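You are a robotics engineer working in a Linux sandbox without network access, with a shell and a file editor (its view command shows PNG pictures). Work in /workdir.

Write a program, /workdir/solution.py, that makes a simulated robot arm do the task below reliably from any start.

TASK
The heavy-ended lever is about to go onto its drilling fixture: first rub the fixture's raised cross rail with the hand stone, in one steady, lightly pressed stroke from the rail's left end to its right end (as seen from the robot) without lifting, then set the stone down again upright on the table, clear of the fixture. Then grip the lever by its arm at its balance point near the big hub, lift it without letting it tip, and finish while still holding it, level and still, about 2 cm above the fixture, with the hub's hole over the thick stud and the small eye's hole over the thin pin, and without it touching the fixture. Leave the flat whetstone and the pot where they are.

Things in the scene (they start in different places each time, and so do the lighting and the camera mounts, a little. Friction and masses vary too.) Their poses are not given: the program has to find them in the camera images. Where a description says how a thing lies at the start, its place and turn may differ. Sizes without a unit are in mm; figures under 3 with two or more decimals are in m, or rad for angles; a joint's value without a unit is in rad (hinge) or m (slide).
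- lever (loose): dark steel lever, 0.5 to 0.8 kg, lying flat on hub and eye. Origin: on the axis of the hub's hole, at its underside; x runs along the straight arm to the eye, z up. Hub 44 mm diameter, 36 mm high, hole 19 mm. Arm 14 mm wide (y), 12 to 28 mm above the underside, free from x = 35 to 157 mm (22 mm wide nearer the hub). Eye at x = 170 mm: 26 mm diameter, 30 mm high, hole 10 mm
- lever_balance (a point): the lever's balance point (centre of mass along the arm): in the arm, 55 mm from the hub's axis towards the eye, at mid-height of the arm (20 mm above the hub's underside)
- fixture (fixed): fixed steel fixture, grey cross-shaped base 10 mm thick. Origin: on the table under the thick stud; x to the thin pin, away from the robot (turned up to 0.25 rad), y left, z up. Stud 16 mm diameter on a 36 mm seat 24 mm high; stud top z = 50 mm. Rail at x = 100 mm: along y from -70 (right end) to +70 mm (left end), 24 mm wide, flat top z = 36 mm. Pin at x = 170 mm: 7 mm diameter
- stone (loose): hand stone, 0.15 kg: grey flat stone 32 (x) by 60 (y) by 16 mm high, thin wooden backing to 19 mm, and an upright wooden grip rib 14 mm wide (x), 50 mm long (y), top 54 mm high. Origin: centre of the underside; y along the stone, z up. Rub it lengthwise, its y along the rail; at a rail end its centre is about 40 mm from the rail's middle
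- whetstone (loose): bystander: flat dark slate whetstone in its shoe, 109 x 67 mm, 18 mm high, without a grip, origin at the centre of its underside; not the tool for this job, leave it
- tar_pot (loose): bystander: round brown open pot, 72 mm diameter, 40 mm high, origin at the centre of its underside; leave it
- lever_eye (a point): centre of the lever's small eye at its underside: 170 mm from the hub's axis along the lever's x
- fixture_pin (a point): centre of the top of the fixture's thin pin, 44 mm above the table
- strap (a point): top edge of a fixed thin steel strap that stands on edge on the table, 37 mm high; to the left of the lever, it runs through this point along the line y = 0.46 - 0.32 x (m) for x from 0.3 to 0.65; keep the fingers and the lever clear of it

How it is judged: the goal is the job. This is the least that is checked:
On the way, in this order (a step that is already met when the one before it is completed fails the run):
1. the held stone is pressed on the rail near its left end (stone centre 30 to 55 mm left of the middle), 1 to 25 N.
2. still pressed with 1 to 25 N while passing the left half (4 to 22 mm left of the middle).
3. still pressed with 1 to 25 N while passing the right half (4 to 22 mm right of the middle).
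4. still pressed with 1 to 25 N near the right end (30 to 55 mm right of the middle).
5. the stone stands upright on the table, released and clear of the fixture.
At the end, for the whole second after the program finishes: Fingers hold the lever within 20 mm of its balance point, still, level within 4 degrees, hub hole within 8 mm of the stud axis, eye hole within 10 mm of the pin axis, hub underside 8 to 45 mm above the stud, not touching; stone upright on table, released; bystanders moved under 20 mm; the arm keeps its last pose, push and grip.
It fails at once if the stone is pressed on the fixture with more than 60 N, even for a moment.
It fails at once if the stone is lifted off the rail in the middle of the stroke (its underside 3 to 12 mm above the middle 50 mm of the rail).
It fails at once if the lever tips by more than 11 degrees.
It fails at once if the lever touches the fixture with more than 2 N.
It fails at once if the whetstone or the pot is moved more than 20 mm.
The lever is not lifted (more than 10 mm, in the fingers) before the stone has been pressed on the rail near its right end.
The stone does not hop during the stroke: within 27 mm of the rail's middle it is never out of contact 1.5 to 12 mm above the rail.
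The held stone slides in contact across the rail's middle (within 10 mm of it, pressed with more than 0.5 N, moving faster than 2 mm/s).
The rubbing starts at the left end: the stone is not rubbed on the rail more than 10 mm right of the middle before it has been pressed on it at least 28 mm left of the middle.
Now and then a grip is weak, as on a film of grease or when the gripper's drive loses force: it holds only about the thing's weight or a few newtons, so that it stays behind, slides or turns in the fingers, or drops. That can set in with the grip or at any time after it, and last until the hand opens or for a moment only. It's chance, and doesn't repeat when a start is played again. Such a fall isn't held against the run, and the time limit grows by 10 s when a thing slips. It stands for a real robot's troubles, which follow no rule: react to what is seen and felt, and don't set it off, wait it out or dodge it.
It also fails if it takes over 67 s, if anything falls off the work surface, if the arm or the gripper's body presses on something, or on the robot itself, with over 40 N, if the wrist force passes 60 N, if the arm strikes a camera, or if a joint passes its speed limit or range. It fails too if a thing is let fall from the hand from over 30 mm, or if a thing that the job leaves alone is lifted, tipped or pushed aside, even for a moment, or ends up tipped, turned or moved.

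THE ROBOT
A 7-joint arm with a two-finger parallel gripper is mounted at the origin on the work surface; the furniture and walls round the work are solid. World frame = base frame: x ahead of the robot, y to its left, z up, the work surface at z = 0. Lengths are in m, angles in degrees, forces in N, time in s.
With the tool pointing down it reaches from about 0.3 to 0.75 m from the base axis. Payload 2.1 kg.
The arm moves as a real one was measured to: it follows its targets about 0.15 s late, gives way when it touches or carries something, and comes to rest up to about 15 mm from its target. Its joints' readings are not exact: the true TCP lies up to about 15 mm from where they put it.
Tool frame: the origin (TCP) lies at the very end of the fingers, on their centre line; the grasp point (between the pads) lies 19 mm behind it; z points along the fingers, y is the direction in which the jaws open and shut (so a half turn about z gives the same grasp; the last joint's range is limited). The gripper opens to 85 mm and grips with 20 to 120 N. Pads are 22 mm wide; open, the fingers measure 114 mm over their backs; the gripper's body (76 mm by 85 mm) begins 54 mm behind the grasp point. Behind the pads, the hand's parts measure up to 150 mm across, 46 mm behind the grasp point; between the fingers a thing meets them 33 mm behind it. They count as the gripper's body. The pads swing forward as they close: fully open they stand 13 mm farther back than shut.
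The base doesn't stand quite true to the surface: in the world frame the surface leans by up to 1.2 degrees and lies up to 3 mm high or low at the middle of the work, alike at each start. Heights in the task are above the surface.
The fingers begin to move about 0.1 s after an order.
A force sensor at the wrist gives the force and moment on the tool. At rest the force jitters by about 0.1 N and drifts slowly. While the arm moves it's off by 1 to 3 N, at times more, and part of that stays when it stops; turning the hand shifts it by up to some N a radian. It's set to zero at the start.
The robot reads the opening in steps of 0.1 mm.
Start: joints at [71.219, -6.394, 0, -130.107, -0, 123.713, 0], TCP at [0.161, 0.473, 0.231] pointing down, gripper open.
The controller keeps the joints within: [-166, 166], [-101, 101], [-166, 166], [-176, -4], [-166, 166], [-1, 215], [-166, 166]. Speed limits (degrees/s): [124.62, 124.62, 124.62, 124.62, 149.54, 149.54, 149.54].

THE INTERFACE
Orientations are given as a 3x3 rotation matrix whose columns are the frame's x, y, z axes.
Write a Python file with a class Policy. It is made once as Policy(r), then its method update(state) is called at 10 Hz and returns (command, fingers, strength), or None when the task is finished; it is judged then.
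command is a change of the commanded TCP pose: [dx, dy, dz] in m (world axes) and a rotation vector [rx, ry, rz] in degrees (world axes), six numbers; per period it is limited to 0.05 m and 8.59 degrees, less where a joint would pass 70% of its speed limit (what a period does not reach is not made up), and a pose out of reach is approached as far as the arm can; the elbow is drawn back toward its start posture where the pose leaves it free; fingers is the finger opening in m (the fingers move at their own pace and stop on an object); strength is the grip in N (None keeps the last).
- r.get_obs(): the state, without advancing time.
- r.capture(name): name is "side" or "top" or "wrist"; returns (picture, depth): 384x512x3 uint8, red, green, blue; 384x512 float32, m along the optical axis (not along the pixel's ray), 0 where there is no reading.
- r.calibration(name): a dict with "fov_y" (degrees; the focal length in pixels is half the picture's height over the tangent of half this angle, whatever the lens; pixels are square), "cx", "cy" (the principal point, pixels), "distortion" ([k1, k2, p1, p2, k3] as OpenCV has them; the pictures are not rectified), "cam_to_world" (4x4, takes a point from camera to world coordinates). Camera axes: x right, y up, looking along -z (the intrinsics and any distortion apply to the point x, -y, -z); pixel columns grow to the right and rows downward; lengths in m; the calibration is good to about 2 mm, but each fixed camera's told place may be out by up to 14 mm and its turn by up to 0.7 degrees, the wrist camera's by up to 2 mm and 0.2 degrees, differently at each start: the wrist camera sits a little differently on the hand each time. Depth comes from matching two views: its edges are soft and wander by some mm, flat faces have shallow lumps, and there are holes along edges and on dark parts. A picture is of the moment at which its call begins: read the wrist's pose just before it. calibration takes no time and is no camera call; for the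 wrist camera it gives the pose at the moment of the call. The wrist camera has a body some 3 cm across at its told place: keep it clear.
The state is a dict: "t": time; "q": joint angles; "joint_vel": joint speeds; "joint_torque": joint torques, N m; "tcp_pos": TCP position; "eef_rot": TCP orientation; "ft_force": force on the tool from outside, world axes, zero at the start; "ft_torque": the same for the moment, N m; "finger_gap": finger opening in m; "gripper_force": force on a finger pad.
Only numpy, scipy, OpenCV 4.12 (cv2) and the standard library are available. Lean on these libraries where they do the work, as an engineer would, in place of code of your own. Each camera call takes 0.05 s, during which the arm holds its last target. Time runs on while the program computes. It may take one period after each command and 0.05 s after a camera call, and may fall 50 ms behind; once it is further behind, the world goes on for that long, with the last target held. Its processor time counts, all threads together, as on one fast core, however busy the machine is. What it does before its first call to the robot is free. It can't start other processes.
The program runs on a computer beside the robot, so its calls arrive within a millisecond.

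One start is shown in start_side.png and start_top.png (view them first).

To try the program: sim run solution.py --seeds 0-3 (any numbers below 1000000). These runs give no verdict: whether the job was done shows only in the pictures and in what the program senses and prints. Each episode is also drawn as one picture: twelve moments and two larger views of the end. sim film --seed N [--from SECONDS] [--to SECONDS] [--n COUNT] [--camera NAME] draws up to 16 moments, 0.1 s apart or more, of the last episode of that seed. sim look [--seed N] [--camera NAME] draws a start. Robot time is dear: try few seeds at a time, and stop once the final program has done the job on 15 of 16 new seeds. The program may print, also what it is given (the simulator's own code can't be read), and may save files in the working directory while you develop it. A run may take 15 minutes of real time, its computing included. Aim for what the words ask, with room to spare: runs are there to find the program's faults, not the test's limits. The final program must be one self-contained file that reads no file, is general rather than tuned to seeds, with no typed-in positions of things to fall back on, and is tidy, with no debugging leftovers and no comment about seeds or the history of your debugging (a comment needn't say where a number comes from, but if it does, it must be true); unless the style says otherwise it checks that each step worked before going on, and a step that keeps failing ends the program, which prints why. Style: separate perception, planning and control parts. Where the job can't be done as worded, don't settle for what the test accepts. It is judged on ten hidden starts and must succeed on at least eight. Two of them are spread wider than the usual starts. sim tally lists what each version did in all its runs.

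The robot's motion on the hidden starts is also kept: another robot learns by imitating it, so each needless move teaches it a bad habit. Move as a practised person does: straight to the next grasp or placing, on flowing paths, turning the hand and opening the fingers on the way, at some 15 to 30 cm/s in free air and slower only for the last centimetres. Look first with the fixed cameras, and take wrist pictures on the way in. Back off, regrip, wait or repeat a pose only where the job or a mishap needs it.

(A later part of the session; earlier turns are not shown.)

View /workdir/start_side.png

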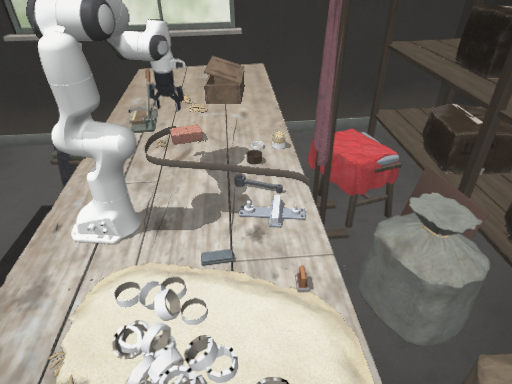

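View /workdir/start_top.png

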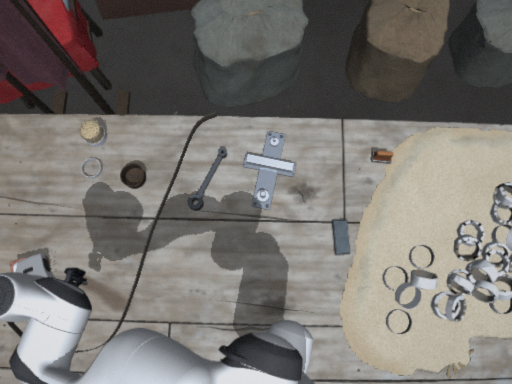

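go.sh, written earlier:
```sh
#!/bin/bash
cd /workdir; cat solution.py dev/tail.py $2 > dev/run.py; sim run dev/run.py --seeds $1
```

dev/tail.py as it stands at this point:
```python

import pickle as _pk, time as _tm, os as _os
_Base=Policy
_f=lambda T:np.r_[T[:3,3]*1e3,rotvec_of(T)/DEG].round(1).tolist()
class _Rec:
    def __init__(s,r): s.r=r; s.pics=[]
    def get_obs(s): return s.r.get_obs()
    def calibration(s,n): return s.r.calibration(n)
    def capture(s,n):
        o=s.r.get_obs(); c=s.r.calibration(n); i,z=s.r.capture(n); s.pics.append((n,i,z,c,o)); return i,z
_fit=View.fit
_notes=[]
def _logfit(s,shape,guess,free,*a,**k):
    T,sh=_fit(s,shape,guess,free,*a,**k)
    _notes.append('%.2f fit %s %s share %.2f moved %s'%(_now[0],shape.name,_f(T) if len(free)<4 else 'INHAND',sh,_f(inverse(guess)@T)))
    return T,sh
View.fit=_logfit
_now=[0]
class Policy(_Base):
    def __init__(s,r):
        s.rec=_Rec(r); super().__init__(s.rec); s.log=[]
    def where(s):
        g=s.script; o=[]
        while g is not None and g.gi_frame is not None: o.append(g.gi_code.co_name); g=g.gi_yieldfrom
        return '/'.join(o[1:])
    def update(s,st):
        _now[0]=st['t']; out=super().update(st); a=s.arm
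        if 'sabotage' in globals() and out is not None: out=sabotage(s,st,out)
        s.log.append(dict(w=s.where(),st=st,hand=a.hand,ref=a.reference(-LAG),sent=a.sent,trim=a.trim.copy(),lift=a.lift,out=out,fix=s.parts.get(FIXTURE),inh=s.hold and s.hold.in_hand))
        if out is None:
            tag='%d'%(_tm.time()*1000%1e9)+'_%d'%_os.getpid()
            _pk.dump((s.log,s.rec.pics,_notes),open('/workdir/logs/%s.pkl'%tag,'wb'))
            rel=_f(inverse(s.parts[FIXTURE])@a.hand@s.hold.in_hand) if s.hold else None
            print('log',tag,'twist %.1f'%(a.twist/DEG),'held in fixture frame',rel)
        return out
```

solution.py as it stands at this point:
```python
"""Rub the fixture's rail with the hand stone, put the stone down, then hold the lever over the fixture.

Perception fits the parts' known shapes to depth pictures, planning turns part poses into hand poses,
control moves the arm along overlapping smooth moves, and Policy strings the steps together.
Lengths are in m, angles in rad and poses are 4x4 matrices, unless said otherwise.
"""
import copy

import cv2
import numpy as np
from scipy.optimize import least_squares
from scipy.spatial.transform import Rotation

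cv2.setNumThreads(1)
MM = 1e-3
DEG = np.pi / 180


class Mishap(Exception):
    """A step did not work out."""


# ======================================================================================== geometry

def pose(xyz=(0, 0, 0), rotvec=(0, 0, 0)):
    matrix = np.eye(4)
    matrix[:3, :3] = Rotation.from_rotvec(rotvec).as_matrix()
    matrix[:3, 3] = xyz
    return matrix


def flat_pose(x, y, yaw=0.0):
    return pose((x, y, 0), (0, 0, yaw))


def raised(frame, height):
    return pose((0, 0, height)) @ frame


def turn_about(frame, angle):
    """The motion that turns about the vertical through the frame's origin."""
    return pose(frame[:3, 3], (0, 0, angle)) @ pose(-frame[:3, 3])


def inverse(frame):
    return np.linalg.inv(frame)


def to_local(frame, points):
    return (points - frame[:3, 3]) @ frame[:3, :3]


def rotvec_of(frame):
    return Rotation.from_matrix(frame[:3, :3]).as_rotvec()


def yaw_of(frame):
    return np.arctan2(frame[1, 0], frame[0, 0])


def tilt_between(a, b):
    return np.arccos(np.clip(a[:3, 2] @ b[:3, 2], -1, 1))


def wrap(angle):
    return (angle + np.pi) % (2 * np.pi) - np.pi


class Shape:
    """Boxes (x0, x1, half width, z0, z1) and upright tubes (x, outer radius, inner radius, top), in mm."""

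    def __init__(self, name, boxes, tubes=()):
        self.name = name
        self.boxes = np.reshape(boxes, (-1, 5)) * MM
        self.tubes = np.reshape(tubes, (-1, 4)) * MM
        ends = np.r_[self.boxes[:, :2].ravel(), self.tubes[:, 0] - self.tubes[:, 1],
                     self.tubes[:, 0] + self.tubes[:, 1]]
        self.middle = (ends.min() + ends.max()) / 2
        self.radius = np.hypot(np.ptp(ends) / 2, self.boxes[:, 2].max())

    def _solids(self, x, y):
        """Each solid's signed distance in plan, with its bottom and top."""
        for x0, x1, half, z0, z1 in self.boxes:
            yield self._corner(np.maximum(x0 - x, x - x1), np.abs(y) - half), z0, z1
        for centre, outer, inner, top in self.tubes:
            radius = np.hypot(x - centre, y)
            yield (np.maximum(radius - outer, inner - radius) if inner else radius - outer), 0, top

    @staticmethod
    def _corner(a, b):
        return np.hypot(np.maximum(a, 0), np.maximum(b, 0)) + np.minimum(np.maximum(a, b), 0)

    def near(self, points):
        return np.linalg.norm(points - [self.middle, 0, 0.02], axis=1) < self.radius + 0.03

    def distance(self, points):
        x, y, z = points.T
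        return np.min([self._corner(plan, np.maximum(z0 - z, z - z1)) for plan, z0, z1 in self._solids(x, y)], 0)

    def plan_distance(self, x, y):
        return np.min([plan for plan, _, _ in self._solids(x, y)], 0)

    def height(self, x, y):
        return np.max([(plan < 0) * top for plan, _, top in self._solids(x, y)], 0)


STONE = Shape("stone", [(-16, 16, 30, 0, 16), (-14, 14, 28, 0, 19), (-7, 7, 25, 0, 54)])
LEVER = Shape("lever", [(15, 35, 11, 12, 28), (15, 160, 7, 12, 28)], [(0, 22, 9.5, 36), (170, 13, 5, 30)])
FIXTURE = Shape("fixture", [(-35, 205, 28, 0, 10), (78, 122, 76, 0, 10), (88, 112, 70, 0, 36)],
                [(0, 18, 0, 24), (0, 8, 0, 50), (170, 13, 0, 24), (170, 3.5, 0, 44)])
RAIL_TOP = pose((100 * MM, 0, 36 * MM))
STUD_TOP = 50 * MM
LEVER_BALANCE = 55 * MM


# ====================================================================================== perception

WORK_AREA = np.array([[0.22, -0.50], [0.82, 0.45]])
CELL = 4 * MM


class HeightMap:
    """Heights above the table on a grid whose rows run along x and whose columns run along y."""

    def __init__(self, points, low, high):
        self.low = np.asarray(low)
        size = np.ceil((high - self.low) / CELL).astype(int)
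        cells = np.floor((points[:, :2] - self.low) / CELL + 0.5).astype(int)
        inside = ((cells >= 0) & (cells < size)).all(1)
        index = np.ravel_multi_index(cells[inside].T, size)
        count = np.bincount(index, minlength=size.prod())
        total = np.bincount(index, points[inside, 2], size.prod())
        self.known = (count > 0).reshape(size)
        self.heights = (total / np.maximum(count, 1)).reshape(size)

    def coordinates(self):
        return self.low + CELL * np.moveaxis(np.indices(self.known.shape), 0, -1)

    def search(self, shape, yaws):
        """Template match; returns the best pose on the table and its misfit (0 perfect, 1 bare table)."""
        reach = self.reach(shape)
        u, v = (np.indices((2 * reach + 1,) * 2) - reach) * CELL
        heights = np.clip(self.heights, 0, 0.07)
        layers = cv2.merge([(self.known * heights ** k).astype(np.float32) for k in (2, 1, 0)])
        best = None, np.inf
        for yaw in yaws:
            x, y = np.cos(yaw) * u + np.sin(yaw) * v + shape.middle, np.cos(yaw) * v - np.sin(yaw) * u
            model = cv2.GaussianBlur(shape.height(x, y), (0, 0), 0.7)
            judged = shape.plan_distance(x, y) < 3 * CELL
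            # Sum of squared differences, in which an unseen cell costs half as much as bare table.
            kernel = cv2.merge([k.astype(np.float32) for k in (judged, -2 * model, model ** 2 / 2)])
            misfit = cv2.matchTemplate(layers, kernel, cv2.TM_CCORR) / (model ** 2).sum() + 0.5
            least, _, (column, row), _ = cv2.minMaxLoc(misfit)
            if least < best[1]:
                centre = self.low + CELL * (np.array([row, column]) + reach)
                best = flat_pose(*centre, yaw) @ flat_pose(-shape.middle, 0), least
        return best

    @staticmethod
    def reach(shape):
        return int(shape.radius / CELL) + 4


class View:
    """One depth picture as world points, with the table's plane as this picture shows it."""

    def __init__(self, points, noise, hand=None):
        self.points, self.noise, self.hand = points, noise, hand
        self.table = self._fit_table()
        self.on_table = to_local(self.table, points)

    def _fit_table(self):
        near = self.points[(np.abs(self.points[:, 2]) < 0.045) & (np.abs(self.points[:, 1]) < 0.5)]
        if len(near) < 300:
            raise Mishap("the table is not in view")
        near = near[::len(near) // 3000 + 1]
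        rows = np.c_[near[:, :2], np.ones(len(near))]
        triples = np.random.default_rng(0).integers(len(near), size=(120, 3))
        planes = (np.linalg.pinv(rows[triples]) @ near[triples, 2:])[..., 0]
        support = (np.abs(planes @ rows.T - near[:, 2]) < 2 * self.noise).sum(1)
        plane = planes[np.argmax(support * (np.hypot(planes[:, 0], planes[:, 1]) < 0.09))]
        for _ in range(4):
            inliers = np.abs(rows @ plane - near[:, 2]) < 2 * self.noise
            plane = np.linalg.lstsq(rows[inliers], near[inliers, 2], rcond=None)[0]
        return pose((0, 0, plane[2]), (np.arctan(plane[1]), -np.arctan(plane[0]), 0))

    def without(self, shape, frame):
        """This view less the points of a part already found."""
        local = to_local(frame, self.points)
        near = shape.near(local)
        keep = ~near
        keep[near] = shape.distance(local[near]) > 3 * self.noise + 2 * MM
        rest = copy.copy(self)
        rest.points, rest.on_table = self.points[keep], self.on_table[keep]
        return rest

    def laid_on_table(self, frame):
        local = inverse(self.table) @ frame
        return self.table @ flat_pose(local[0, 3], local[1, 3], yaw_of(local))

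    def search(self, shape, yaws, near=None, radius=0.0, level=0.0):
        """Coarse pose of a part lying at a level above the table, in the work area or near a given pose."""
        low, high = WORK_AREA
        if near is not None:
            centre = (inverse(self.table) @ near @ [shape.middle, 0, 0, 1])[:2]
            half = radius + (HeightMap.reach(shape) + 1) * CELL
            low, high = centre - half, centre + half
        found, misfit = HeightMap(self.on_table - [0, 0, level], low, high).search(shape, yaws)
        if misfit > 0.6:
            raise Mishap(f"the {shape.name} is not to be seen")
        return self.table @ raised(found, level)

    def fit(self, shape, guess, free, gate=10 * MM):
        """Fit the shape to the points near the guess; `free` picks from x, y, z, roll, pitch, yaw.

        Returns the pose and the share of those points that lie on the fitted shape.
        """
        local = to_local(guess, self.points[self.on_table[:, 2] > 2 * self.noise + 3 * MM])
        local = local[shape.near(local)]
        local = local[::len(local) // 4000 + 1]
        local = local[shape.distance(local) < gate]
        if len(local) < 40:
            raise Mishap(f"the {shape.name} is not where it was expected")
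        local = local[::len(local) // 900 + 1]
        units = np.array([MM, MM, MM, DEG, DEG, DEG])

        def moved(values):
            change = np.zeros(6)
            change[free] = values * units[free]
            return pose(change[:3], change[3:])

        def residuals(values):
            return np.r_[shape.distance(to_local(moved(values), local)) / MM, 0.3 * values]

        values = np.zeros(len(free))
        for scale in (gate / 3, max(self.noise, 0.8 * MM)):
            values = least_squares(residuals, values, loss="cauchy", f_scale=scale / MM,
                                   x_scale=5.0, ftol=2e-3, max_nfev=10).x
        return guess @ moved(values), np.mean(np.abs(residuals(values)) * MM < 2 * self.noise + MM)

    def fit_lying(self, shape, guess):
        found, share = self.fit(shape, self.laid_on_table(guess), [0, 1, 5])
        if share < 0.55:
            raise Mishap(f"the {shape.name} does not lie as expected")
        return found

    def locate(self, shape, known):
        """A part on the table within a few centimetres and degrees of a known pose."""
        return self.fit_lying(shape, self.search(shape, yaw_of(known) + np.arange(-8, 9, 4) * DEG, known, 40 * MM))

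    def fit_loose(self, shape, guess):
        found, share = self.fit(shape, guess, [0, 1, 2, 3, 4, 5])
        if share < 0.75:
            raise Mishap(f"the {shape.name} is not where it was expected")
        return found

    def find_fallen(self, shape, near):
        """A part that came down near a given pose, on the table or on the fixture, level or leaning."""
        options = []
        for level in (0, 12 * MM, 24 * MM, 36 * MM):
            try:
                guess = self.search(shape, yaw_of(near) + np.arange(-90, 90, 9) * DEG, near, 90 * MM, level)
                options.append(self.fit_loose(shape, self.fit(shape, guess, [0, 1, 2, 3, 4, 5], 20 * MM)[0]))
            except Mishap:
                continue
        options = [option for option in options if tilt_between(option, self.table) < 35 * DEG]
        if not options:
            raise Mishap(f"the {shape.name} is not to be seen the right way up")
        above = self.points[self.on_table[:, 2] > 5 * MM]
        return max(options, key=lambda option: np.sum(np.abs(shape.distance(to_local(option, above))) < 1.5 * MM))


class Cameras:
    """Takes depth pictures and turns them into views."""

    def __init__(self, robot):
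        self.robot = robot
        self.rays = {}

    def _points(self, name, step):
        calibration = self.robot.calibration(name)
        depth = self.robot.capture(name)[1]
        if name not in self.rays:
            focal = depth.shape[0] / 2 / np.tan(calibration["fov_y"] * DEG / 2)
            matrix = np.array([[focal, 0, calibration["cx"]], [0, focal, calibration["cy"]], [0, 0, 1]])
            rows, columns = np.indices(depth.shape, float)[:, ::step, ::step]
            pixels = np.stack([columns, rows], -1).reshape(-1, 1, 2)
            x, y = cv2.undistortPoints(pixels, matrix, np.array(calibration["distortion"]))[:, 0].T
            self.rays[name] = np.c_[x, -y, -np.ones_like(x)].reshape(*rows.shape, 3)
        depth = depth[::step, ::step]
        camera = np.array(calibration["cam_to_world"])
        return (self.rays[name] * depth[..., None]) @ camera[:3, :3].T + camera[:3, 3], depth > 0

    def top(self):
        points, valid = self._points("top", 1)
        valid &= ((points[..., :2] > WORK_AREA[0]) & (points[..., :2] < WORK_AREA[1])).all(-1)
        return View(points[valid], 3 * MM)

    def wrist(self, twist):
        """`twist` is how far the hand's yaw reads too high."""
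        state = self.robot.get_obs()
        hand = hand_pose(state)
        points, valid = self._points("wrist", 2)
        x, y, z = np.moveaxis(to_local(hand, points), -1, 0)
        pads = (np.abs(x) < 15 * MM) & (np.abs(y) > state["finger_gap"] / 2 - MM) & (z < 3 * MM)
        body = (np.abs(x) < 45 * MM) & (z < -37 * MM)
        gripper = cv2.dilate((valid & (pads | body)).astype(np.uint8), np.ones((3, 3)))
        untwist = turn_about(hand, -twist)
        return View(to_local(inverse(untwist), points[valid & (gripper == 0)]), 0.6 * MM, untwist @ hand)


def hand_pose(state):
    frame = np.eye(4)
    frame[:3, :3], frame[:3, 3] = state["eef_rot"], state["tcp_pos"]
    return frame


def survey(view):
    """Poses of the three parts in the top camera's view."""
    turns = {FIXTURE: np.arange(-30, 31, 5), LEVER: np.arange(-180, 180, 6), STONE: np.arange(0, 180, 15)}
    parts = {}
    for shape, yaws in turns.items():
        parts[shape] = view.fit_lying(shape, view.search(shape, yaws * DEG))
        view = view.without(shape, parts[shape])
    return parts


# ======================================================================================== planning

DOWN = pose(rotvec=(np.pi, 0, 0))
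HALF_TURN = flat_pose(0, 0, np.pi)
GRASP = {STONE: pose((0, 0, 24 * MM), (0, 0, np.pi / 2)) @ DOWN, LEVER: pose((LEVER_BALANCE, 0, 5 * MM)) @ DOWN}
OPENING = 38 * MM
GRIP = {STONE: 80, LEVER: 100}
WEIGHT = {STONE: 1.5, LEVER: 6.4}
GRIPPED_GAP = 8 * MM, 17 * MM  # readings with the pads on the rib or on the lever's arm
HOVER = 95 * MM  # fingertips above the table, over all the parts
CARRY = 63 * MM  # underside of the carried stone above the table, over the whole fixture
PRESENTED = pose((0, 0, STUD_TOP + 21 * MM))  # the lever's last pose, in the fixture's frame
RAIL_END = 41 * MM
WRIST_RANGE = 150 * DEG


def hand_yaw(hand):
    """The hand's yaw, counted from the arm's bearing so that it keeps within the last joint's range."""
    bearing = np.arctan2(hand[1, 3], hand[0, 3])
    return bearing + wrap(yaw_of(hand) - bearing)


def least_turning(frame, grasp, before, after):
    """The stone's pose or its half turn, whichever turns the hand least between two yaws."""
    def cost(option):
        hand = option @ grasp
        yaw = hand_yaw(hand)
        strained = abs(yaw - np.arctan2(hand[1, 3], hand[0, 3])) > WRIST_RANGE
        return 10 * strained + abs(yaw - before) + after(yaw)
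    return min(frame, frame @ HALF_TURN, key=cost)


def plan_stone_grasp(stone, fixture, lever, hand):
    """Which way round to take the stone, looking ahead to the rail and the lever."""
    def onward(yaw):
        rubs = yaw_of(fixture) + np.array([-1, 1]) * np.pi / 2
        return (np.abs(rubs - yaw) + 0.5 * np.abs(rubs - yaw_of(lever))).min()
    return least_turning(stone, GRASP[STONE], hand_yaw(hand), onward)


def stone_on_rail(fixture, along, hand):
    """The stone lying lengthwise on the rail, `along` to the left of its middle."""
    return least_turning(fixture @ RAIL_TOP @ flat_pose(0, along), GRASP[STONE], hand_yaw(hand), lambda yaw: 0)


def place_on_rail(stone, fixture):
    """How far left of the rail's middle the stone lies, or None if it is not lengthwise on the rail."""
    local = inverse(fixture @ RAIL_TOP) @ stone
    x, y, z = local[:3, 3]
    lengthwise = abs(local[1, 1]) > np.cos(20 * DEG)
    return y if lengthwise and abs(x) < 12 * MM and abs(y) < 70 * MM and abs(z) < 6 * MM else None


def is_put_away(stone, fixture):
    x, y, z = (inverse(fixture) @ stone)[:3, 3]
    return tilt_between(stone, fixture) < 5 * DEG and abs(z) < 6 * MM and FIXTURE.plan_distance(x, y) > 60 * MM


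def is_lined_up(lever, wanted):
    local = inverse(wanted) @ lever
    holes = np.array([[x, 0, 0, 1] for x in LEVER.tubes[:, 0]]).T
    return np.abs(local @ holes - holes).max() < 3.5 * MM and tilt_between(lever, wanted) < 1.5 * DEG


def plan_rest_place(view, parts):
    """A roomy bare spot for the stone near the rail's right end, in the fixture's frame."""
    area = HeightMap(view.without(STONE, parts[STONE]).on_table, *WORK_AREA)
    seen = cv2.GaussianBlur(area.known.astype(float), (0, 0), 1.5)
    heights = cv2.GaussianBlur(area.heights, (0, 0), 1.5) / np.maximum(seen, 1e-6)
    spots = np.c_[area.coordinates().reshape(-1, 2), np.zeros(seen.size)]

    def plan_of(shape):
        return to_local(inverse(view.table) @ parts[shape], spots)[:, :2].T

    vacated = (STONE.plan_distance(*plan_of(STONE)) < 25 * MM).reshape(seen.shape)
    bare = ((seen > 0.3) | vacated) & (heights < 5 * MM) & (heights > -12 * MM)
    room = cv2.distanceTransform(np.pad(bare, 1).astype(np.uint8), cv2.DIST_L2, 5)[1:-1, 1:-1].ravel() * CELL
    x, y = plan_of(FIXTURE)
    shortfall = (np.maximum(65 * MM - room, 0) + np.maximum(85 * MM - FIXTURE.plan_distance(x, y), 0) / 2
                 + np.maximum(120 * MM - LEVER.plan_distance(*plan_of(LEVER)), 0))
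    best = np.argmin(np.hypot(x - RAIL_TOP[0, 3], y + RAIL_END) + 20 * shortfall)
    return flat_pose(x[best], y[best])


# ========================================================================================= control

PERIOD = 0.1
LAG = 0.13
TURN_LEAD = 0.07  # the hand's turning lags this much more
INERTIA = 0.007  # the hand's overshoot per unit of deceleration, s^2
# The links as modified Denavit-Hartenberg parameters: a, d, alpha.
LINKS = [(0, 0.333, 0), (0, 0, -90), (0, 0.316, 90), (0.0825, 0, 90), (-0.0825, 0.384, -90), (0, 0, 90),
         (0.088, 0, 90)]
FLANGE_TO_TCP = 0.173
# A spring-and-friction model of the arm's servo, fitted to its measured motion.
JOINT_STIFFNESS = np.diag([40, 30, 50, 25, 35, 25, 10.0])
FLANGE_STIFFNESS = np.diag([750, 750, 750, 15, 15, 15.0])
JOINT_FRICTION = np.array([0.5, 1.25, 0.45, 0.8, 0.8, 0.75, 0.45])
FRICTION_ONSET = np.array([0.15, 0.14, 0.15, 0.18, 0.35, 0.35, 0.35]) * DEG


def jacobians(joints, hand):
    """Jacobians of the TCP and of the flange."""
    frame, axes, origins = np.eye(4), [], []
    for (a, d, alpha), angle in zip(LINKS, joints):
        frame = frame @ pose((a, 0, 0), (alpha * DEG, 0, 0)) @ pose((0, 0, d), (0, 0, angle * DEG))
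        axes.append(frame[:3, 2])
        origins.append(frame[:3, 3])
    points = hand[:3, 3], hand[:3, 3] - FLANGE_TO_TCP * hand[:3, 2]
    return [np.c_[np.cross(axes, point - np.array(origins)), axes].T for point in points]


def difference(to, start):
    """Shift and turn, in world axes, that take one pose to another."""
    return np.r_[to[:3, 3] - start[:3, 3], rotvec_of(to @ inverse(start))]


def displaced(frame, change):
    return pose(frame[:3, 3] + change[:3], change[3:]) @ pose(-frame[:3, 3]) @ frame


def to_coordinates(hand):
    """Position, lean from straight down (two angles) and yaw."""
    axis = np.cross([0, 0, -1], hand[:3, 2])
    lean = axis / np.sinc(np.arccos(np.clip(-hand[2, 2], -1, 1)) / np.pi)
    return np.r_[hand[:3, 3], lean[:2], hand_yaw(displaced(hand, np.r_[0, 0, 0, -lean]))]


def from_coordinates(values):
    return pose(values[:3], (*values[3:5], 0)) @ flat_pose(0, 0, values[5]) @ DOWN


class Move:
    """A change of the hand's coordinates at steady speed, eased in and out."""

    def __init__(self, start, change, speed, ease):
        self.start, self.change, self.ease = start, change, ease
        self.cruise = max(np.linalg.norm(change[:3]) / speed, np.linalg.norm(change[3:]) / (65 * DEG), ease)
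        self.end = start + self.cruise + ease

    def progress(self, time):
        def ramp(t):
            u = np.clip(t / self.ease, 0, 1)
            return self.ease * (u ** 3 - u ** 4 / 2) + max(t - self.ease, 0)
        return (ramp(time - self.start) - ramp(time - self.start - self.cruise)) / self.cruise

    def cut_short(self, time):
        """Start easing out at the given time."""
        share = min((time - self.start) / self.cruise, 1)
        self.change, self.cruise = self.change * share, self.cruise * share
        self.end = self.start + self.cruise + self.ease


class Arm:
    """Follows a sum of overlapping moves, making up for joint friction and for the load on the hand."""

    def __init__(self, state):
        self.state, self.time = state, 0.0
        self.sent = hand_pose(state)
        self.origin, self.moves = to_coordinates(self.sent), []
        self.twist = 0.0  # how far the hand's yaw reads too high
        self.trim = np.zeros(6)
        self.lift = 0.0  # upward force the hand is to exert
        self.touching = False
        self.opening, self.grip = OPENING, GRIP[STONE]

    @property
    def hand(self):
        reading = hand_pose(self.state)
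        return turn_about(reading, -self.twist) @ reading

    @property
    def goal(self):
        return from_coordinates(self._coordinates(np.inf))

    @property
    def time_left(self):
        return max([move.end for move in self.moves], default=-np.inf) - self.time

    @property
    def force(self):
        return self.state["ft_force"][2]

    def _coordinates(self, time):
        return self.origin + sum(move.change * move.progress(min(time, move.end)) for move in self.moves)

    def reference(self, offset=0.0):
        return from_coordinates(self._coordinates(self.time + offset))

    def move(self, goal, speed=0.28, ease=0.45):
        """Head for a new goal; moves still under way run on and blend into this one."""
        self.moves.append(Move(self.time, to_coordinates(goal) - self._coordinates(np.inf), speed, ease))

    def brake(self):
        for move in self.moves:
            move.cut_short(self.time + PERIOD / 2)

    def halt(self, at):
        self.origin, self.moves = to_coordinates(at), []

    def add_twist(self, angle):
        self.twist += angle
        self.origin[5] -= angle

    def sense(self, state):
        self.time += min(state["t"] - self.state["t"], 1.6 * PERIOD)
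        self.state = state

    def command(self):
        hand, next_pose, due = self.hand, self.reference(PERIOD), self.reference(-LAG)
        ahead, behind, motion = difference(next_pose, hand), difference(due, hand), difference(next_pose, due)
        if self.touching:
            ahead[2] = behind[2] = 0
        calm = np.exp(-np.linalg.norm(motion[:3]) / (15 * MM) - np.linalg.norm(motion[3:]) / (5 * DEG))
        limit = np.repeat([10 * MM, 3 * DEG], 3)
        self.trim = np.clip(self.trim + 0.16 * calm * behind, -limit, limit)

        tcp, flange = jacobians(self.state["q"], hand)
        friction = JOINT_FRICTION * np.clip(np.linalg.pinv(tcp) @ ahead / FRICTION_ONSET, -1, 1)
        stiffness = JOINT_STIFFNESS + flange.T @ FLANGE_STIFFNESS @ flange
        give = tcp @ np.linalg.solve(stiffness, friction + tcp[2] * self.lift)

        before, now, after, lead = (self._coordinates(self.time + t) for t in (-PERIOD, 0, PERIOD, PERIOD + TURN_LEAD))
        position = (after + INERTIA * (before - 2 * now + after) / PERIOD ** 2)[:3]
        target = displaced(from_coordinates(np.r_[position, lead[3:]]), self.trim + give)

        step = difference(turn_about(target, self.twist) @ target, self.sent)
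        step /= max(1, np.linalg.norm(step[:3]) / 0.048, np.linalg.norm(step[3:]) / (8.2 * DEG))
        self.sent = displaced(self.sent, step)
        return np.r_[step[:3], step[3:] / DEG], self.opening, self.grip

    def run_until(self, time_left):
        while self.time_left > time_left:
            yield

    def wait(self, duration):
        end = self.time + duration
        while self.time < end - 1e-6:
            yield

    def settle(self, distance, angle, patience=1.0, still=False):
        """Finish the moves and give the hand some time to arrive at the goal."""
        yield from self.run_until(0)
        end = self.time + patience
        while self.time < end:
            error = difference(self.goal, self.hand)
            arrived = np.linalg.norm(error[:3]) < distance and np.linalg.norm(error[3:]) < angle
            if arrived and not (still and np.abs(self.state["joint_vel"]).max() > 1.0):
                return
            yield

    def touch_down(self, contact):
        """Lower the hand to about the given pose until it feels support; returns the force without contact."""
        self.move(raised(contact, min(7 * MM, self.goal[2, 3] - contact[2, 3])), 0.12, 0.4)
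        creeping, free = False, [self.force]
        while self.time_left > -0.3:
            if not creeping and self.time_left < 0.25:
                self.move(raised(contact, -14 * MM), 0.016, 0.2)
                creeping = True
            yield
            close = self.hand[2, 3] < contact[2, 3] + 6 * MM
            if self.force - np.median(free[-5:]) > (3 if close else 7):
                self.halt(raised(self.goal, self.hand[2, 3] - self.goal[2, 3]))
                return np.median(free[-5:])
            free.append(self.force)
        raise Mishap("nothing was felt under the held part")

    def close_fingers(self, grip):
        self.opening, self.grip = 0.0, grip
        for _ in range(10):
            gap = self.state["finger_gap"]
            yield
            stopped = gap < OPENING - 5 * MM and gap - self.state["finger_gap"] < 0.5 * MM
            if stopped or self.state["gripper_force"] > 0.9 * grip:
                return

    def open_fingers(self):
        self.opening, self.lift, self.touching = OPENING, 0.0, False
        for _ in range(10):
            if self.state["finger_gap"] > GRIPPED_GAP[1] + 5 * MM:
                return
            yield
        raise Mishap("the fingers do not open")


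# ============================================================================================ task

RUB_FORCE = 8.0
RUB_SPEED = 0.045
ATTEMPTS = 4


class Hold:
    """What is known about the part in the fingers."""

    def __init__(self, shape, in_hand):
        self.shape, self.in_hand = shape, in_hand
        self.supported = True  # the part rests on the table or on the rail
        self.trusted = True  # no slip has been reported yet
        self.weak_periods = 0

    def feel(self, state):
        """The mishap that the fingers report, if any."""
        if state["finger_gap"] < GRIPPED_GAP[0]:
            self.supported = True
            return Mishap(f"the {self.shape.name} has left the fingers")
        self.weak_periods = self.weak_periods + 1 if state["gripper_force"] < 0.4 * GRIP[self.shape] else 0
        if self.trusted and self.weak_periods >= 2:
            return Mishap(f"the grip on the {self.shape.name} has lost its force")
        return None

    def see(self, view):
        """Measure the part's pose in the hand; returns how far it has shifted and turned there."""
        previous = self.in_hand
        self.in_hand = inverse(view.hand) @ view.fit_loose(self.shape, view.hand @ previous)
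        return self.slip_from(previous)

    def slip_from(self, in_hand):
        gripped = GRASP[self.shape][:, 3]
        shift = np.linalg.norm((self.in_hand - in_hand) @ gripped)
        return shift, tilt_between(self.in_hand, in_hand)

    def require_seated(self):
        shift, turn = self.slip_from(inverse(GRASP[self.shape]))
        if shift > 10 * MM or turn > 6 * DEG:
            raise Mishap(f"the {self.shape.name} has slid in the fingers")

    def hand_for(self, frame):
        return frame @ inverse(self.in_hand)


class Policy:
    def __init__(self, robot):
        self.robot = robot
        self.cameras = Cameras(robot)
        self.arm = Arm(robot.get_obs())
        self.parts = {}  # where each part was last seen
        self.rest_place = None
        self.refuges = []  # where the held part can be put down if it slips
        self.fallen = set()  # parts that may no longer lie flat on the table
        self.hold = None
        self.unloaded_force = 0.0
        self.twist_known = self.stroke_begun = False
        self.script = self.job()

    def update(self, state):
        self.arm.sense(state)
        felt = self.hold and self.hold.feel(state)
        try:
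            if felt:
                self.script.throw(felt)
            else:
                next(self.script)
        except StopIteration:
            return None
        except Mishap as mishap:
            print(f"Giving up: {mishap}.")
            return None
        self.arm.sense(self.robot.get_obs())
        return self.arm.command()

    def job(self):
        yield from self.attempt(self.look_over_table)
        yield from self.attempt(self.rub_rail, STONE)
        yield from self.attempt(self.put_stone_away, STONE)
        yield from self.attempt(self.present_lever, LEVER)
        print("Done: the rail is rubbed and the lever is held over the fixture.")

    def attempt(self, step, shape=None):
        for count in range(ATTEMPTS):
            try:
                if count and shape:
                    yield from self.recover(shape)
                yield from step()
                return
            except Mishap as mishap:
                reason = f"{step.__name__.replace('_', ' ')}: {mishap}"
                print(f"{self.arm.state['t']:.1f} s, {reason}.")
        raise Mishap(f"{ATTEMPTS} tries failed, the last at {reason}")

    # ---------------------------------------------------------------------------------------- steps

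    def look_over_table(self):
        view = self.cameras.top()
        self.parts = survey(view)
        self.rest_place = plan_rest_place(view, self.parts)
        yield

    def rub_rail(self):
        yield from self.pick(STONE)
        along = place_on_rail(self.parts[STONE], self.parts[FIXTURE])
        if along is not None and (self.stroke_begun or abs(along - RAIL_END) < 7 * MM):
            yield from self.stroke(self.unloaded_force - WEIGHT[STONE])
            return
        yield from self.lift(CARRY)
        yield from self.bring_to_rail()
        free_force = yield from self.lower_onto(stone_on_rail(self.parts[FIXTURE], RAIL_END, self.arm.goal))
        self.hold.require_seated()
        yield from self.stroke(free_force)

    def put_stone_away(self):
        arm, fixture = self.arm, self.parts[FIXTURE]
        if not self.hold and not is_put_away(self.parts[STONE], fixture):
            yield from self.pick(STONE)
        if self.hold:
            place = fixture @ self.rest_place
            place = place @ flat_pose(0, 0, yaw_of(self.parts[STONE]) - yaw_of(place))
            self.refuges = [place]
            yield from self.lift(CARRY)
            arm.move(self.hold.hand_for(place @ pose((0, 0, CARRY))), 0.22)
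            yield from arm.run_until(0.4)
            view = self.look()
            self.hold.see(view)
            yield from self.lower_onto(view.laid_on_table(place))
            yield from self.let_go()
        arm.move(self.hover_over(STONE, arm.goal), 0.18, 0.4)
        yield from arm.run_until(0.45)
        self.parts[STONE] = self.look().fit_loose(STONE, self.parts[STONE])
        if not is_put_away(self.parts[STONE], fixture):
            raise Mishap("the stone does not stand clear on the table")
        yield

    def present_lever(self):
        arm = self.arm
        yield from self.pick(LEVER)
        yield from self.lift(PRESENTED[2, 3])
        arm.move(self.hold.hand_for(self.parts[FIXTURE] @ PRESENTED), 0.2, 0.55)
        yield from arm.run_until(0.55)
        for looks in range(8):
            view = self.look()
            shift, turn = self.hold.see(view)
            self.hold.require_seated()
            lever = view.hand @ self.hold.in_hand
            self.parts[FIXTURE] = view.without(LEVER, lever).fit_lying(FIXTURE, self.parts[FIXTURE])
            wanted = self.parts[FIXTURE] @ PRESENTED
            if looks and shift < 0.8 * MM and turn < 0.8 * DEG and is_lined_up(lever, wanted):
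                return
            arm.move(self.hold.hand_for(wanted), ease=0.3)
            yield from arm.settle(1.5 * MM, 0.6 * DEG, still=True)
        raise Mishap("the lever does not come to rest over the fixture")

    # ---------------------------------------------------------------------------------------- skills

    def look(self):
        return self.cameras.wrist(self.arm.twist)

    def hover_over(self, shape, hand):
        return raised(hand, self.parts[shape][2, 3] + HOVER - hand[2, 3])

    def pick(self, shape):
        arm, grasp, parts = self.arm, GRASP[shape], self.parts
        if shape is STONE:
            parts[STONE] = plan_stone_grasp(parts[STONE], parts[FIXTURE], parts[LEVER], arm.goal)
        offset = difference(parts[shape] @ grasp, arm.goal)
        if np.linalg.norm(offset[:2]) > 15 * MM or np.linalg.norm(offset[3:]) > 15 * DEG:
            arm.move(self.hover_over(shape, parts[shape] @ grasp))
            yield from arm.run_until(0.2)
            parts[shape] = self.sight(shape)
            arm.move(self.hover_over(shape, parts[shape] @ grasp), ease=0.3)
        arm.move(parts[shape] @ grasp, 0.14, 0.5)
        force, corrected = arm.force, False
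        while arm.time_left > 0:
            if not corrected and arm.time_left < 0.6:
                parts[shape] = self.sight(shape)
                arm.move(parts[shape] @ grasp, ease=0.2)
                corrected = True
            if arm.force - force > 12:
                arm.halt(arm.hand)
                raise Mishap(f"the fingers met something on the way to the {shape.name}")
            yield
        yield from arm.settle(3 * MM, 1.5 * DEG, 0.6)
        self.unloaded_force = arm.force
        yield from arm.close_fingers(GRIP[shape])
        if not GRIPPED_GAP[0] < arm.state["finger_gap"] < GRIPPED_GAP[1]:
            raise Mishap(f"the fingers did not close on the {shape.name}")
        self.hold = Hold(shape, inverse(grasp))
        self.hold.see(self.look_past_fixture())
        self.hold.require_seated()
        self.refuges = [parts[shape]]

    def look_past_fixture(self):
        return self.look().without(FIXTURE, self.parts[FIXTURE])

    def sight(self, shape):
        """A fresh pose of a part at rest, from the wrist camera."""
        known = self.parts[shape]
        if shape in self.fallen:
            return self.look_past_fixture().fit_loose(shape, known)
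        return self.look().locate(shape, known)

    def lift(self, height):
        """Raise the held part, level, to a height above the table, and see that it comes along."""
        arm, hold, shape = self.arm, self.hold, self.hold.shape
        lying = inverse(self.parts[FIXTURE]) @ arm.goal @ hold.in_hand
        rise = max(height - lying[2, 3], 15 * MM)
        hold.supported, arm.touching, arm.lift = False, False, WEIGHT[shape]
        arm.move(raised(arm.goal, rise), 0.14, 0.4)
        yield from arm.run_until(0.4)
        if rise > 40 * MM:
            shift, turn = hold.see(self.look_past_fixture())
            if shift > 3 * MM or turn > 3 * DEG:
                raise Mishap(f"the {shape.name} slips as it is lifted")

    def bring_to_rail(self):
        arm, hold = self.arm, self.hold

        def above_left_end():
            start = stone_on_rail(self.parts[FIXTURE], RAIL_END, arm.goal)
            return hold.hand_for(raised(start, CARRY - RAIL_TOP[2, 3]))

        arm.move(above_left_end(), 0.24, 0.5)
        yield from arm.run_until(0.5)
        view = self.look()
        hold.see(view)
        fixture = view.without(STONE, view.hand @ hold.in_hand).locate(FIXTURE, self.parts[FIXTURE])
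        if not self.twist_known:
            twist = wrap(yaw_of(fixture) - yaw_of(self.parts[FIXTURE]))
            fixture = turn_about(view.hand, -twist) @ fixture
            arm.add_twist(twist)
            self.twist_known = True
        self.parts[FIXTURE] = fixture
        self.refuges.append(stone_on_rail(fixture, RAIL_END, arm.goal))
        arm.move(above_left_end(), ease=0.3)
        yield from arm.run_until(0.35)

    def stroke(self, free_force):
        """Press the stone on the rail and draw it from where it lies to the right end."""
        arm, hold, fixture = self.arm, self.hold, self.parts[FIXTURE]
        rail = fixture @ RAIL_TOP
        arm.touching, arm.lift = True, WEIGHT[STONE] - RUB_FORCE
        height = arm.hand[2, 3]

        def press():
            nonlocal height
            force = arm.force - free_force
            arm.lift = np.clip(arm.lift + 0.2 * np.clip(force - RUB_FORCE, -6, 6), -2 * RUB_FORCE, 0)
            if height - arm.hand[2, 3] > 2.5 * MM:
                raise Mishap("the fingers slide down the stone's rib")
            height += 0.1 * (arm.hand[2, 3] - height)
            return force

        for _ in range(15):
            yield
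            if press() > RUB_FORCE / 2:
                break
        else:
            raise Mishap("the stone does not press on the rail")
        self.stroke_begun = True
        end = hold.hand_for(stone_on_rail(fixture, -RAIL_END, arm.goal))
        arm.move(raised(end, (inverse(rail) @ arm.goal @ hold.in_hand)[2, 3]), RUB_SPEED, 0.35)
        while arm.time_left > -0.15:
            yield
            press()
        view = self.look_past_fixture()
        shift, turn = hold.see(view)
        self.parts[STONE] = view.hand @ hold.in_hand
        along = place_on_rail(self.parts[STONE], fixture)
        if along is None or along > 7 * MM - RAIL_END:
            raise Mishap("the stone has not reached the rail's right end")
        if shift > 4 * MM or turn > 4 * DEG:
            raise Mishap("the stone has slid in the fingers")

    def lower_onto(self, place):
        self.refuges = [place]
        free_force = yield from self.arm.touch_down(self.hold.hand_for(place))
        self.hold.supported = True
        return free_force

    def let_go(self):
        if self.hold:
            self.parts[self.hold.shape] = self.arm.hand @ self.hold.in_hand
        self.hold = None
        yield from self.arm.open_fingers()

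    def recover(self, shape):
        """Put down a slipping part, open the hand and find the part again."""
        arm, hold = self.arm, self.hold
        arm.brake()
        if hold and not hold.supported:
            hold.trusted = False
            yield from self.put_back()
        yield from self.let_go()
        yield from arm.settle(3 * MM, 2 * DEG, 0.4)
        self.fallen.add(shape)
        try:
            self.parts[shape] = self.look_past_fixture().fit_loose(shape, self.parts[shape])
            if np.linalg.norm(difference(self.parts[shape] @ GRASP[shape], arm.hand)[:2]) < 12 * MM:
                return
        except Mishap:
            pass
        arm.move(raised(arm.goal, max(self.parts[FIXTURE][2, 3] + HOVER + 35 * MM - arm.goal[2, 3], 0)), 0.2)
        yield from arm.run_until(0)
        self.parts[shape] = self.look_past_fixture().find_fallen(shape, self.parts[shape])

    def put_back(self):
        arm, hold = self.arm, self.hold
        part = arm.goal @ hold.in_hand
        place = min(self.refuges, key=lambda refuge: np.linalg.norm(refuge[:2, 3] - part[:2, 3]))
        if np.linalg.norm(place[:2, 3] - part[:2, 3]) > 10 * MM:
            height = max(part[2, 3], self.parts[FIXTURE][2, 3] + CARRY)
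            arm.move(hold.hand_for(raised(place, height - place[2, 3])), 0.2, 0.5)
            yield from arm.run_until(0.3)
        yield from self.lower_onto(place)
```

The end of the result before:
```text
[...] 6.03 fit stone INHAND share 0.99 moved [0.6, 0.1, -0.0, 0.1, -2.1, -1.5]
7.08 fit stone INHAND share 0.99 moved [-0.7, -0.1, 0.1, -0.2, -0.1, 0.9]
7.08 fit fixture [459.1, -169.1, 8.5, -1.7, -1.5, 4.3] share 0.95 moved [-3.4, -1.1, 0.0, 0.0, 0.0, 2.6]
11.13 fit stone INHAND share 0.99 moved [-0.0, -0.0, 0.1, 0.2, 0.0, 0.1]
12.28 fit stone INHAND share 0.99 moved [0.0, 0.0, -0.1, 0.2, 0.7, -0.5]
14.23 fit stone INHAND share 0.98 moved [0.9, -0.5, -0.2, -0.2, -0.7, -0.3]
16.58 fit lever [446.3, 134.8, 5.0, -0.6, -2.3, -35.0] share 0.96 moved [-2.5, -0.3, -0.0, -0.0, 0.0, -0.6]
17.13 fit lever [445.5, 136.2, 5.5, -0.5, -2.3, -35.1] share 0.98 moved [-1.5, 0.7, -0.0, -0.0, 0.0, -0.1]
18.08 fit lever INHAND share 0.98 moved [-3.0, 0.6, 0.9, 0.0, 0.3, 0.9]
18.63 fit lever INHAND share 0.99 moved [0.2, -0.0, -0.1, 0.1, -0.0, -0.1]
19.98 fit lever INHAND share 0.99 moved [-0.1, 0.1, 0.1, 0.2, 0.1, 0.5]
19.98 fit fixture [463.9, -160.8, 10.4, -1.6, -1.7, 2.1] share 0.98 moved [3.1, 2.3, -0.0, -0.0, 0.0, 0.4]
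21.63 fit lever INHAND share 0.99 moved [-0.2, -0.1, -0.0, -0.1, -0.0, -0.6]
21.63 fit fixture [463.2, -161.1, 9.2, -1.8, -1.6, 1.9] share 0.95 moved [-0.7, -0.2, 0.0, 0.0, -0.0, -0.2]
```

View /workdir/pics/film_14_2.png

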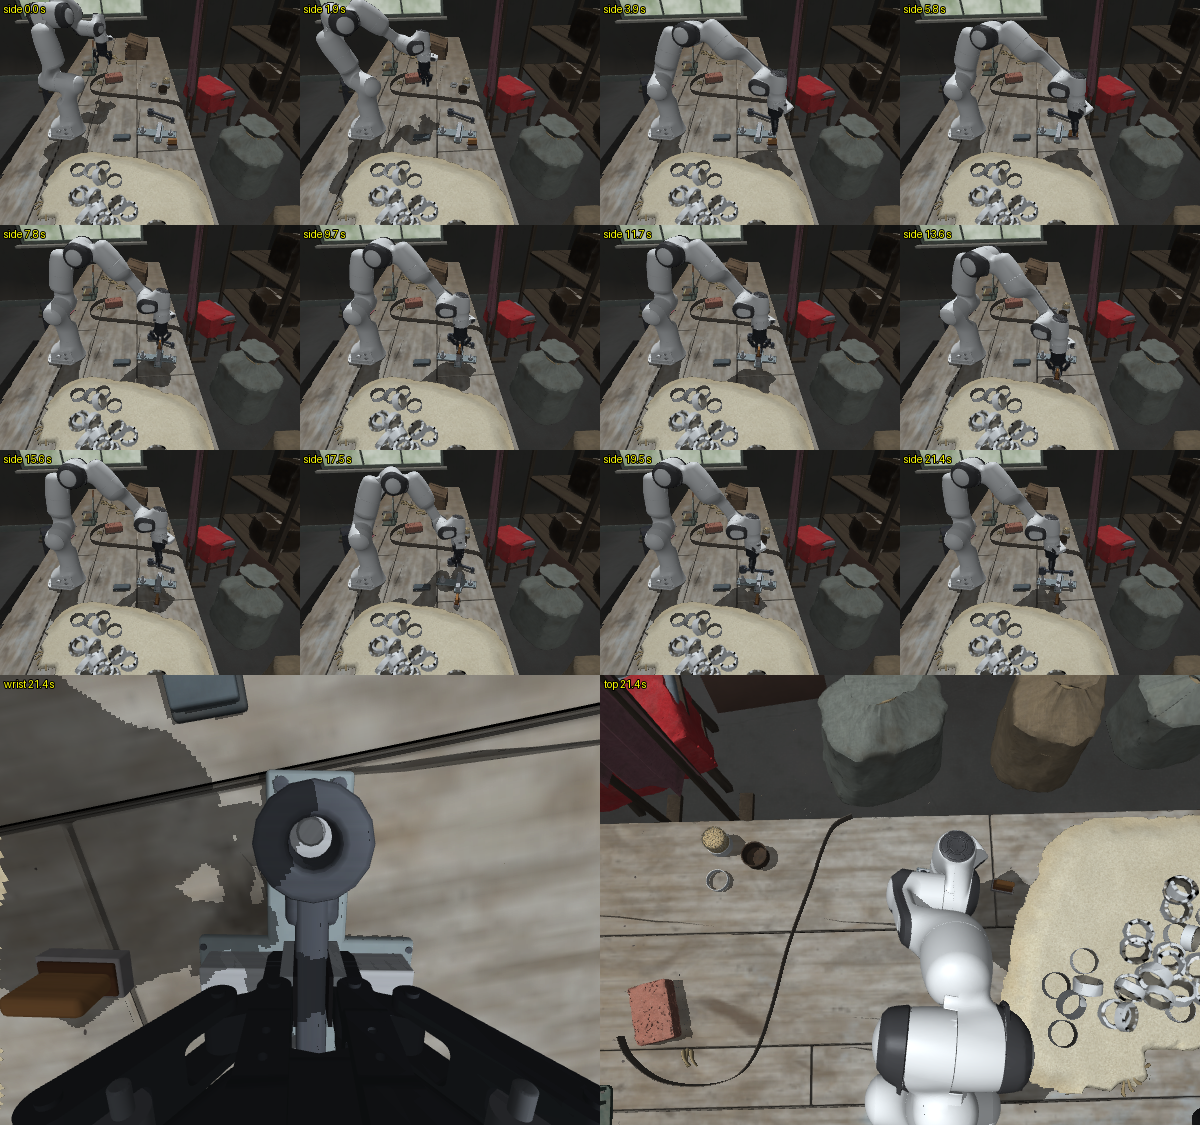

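```bash
cd /workdir; python3 - <<'E'
s=open('solution.py').read()
def rep(a,b):
    global s
    assert s.count(a)>=1,a
    s=s.replace(a,b)
rep('''def turn_about(frame, angle):
    """The motion that turns about the vertical through the frame's origin."""
    return pose(frame[:3, 3], (0, 0, angle)) @ pose(-frame[:3, 3])
''','''def turn_about(frame, rotvec):
    """The motion that turns about the frame's origin, in world axes."""
    return pose(frame[:3, 3], rotvec) @ pose(-frame[:3, 3])
''')
rep('''def wrist(self, twist):
        """`twist` is how far the hand's yaw reads too high."""''','''def wrist(self, skew):
        """`skew` is the turn by which the hand's orientation is misread."""''')
rep('untwist = turn_about(hand, -twist)','correction = turn_about(hand, -skew)')
rep('inverse(untwist)','inverse(correction)'); rep('untwist @ hand','correction @ hand')
rep("self.twist = 0.0  # how far the hand's yaw reads too high","self.skew = np.zeros(3)  # the turn by which the hand's orientation is misread")
rep('''    def add_twist(self, angle):
        self.twist += angle
        self.origin[5] -= angle
''','''    def add_skew(self, rotvec):
        self.skew += rotvec
        self.origin[3:] -= rotvec
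''')
rep('''            twist = wrap(yaw_of(fixture) - yaw_of(self.parts[FIXTURE]))
            fixture = turn_about(view.hand, -twist) @ fixture
            arm.add_twist(twist)
''','''            # The top camera knows the fixture's orientation better than the joint readings know the hand's.
            skew = difference(fixture, self.parts[FIXTURE])[3:]
            fixture = turn_about(view.hand, -skew) @ fixture
            arm.add_skew(skew)
''')
rep('twist','skew')
rep('''def fit_loose(self, shape, guess):
        found, share = self.fit(shape, guess, [0, 1, 2, 3, 4, 5])''','''def fit_loose(self, shape, guess, free=ANY_WAY):
        found, share = self.fit(shape, guess, free)''')
rep('[0, 1, 2, 3, 4, 5], 20','ANY_WAY, 20'); rep('[0, 1, 5])','ON_TABLE)')
rep('''CELL = 4 * MM
''','''CELL = 4 * MM
# Which of its x, y, z, roll, pitch and yaw a part is free to change.
ANY_WAY = [0, 1, 2, 3, 4, 5]
ON_TABLE = [0, 1, 5]
IN_JAWS = {STONE: [0, 1, 2, 3], LEVER: [0, 1, 2, 4]}
''')
rep('; `free` picks from x, y, z, roll, pitch, yaw.','.')
rep('''        self.in_hand = inverse(view.hand) @ view.fit_loose(self.shape, view.hand @ previous)
''','''        found = view.fit_loose(self.shape, view.hand @ previous, IN_JAWS[self.shape])
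        self.in_hand = inverse(view.hand) @ found
''')
rep('arm.settle(1.5 * MM, 0.6 * DEG, still=True)','arm.settle(2.2 * MM, 0.7 * DEG, still=True)')
rep('''raised(start, CARRY - RAIL_TOP[2, 3])''','''start @ pose((0, 0, CARRY - RAIL_TOP[2, 3]))''')
open('solution.py','w').write(s)
t=open('dev/tail.py').read()
t=t.replace("'twist %.1f'%(a.twist/DEG)","'skew',(a.skew/DEG).round(1)")
t=t.replace("out=super().update(st)","out=super().update(fake(s,st) if 'fake' in globals() else st)")
t=t.replace("if len(free)<4 else 'INHAND'","if len(free)!=4 else 'INHAND'")
open('dev/tail.py','w').write(t)
E
cat > dev/sab.py <<'E'

# loosen the fingers once per listed trigger; the pad force is reported as if unchanged (like grease)
import random
_S=dict(on=None,done=set())
def _rel(s): return (inverse(s.parts[FIXTURE])@s.arm.hand@s.hold.in_hand)[:3,3]*1e3
TRIG={
 'stone_stay':lambda s,w:s.hold.shape is STONE and 'lift' in w,
 'stone_table':lambda s,w:'bring_to_rail' in w and _rel(s)[2]>52,
 'stone_edge':lambda s,w:'bring_to_rail' in w and _rel(s)[1]>-95,
 'stone_rail':lambda s,w:'bring_to_rail' in w and _rel(s)[1]>-20,
 'stone_left':lambda s,w:'rub_rail/lower' in w and _rel(s)[1]>35,
 'stroke':lambda s,w:w.endswith('stroke') and _rel(s)[1]<18,
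 'stone_off':lambda s,w:'put_stone' in w and _rel(s)[1]<-62,
 'lever_stay':lambda s,w:s.hold.shape is LEVER and 'lift' in w,
 'lever_top':lambda s,w:s.hold.shape is LEVER and _rel(s)[2]>50,
 'lever_fix':lambda s,w:s.hold.shape is LEVER and _rel(s)[1]<50,
}
def fake(s,st):
    if _S['on'] and s.hold: st=dict(st); st['gripper_force']=GRIP[s.hold.shape]
    return st
def sabotage(s,st,out):
    if _S['on'] and out[1]>0.02: _S['on']=None
    if s.hold and not _S['on']:
        for n in CASES:
            if n not in _S['done'] and TRIG[n](s,s.where()):
                _S['on']=(n,st['t']); _S['done'].add(n); print('  [test] loosened',n,'at %.1f'%st['t'],_rel(s).round()); break
    if _S['on']:
        n,t=_S['on']
        if n=='stroke' or st['t']-t<(0.6 if 'stay' in n else 0.25): return out[0],0.0155,out[2]
    return out
E
cat > dev/sab.sh <<'E'
#!/bin/bash
cd /workdir; (cat dev/sab.py; echo "CASES='$2'.split(',')") > dev/sab_case.py; dev/go.sh $1 dev/sab_case.py
E
chmod +x dev/sab.sh; dev/sab.sh 5 stone_stay,stroke,lever_stay; dev/sab.sh 6 stone_table,stone_off,lever_top;  dev/sab.sh 7 stone_rail,lever_fix
```

```text
seed 5: ran (11.62 s, 0.47 s of it while the program computed)
  peaks (forces smoothed over 0.04 s; joint_speed as a share of its limit): {'wrist_N': 28.6, 'joint_speed': 0.53}
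  printed:
      [test] loosened stone_stay at 5.1 [ 116. -209.   14.]
    5.6 s, rub rail: the stone is not where it was expected.
    6.0 s, rub rail: the stone has left the fingers.
    8.9 s, rub rail: the fingers did not close on the stone.
    10.2 s, rub rail: the stone is not to be seen the right way up.
    Giving up: 4 tries failed, the last at rub rail: the stone is not to be seen the right way up.
    log 215661452_1421 skew [0. 0. 0.] held in fixture frame None
seed 5 drawn, picture: /workdir/pics/film_15_5.png
1 run
seed 6: ran (15.32 s, 0.62 s of it while the program computed)
  peaks (forces smoothed over 0.04 s; joint_speed as a share of its limit): {'wrist_N': 18.28, 'joint_speed': 0.48}
  printed:
      [test] loosened stone_table at 6.5 [ 202. -169.   57.]
    7.0 s, rub rail: the stone has left the fingers.
    8.7 s, rub rail: the stone is not to be seen the right way up.
    10.4 s, rub rail: the stone is not where it was expected.
    14.0 s, rub rail: the fingers did not close on the stone.
    Giving up: 4 tries failed, the last at rub rail: the fingers did not close on the stone.
    log 215705069_1446 skew [0. 0. 0.] held in fixture frame None
seed 6 drawn, picture: /workdir/pics/film_16_6.png
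1 run
seed 7: ran (31.01 s, 0.81 s of it while the program computed)
  peaks (forces smoothed over 0.04 s; joint_speed as a share of its limit): {'wrist_N': 13.61, 'joint_speed': 0.66}
  printed:
      [test] loosened stone_rail at 6.5 [110. -14.  57.]
    9.8 s, rub rail: the stone is not where it was expected.
      [test] loosened lever_fix at 22.0 [-17.  37.  73.]
    22.5 s, present lever: the lever has left the fingers.
    Done: the rail is rubbed and the lever is held over the fixture.
    log 215775831_1470 skew [-1.  -0.3  1.3] held in fixture frame [1.9, 0.6, 70.9, 0.1, -0.3, 0.4]
seed 7 drawn, picture: /workdir/pics/film_17_7.png
1 run
```

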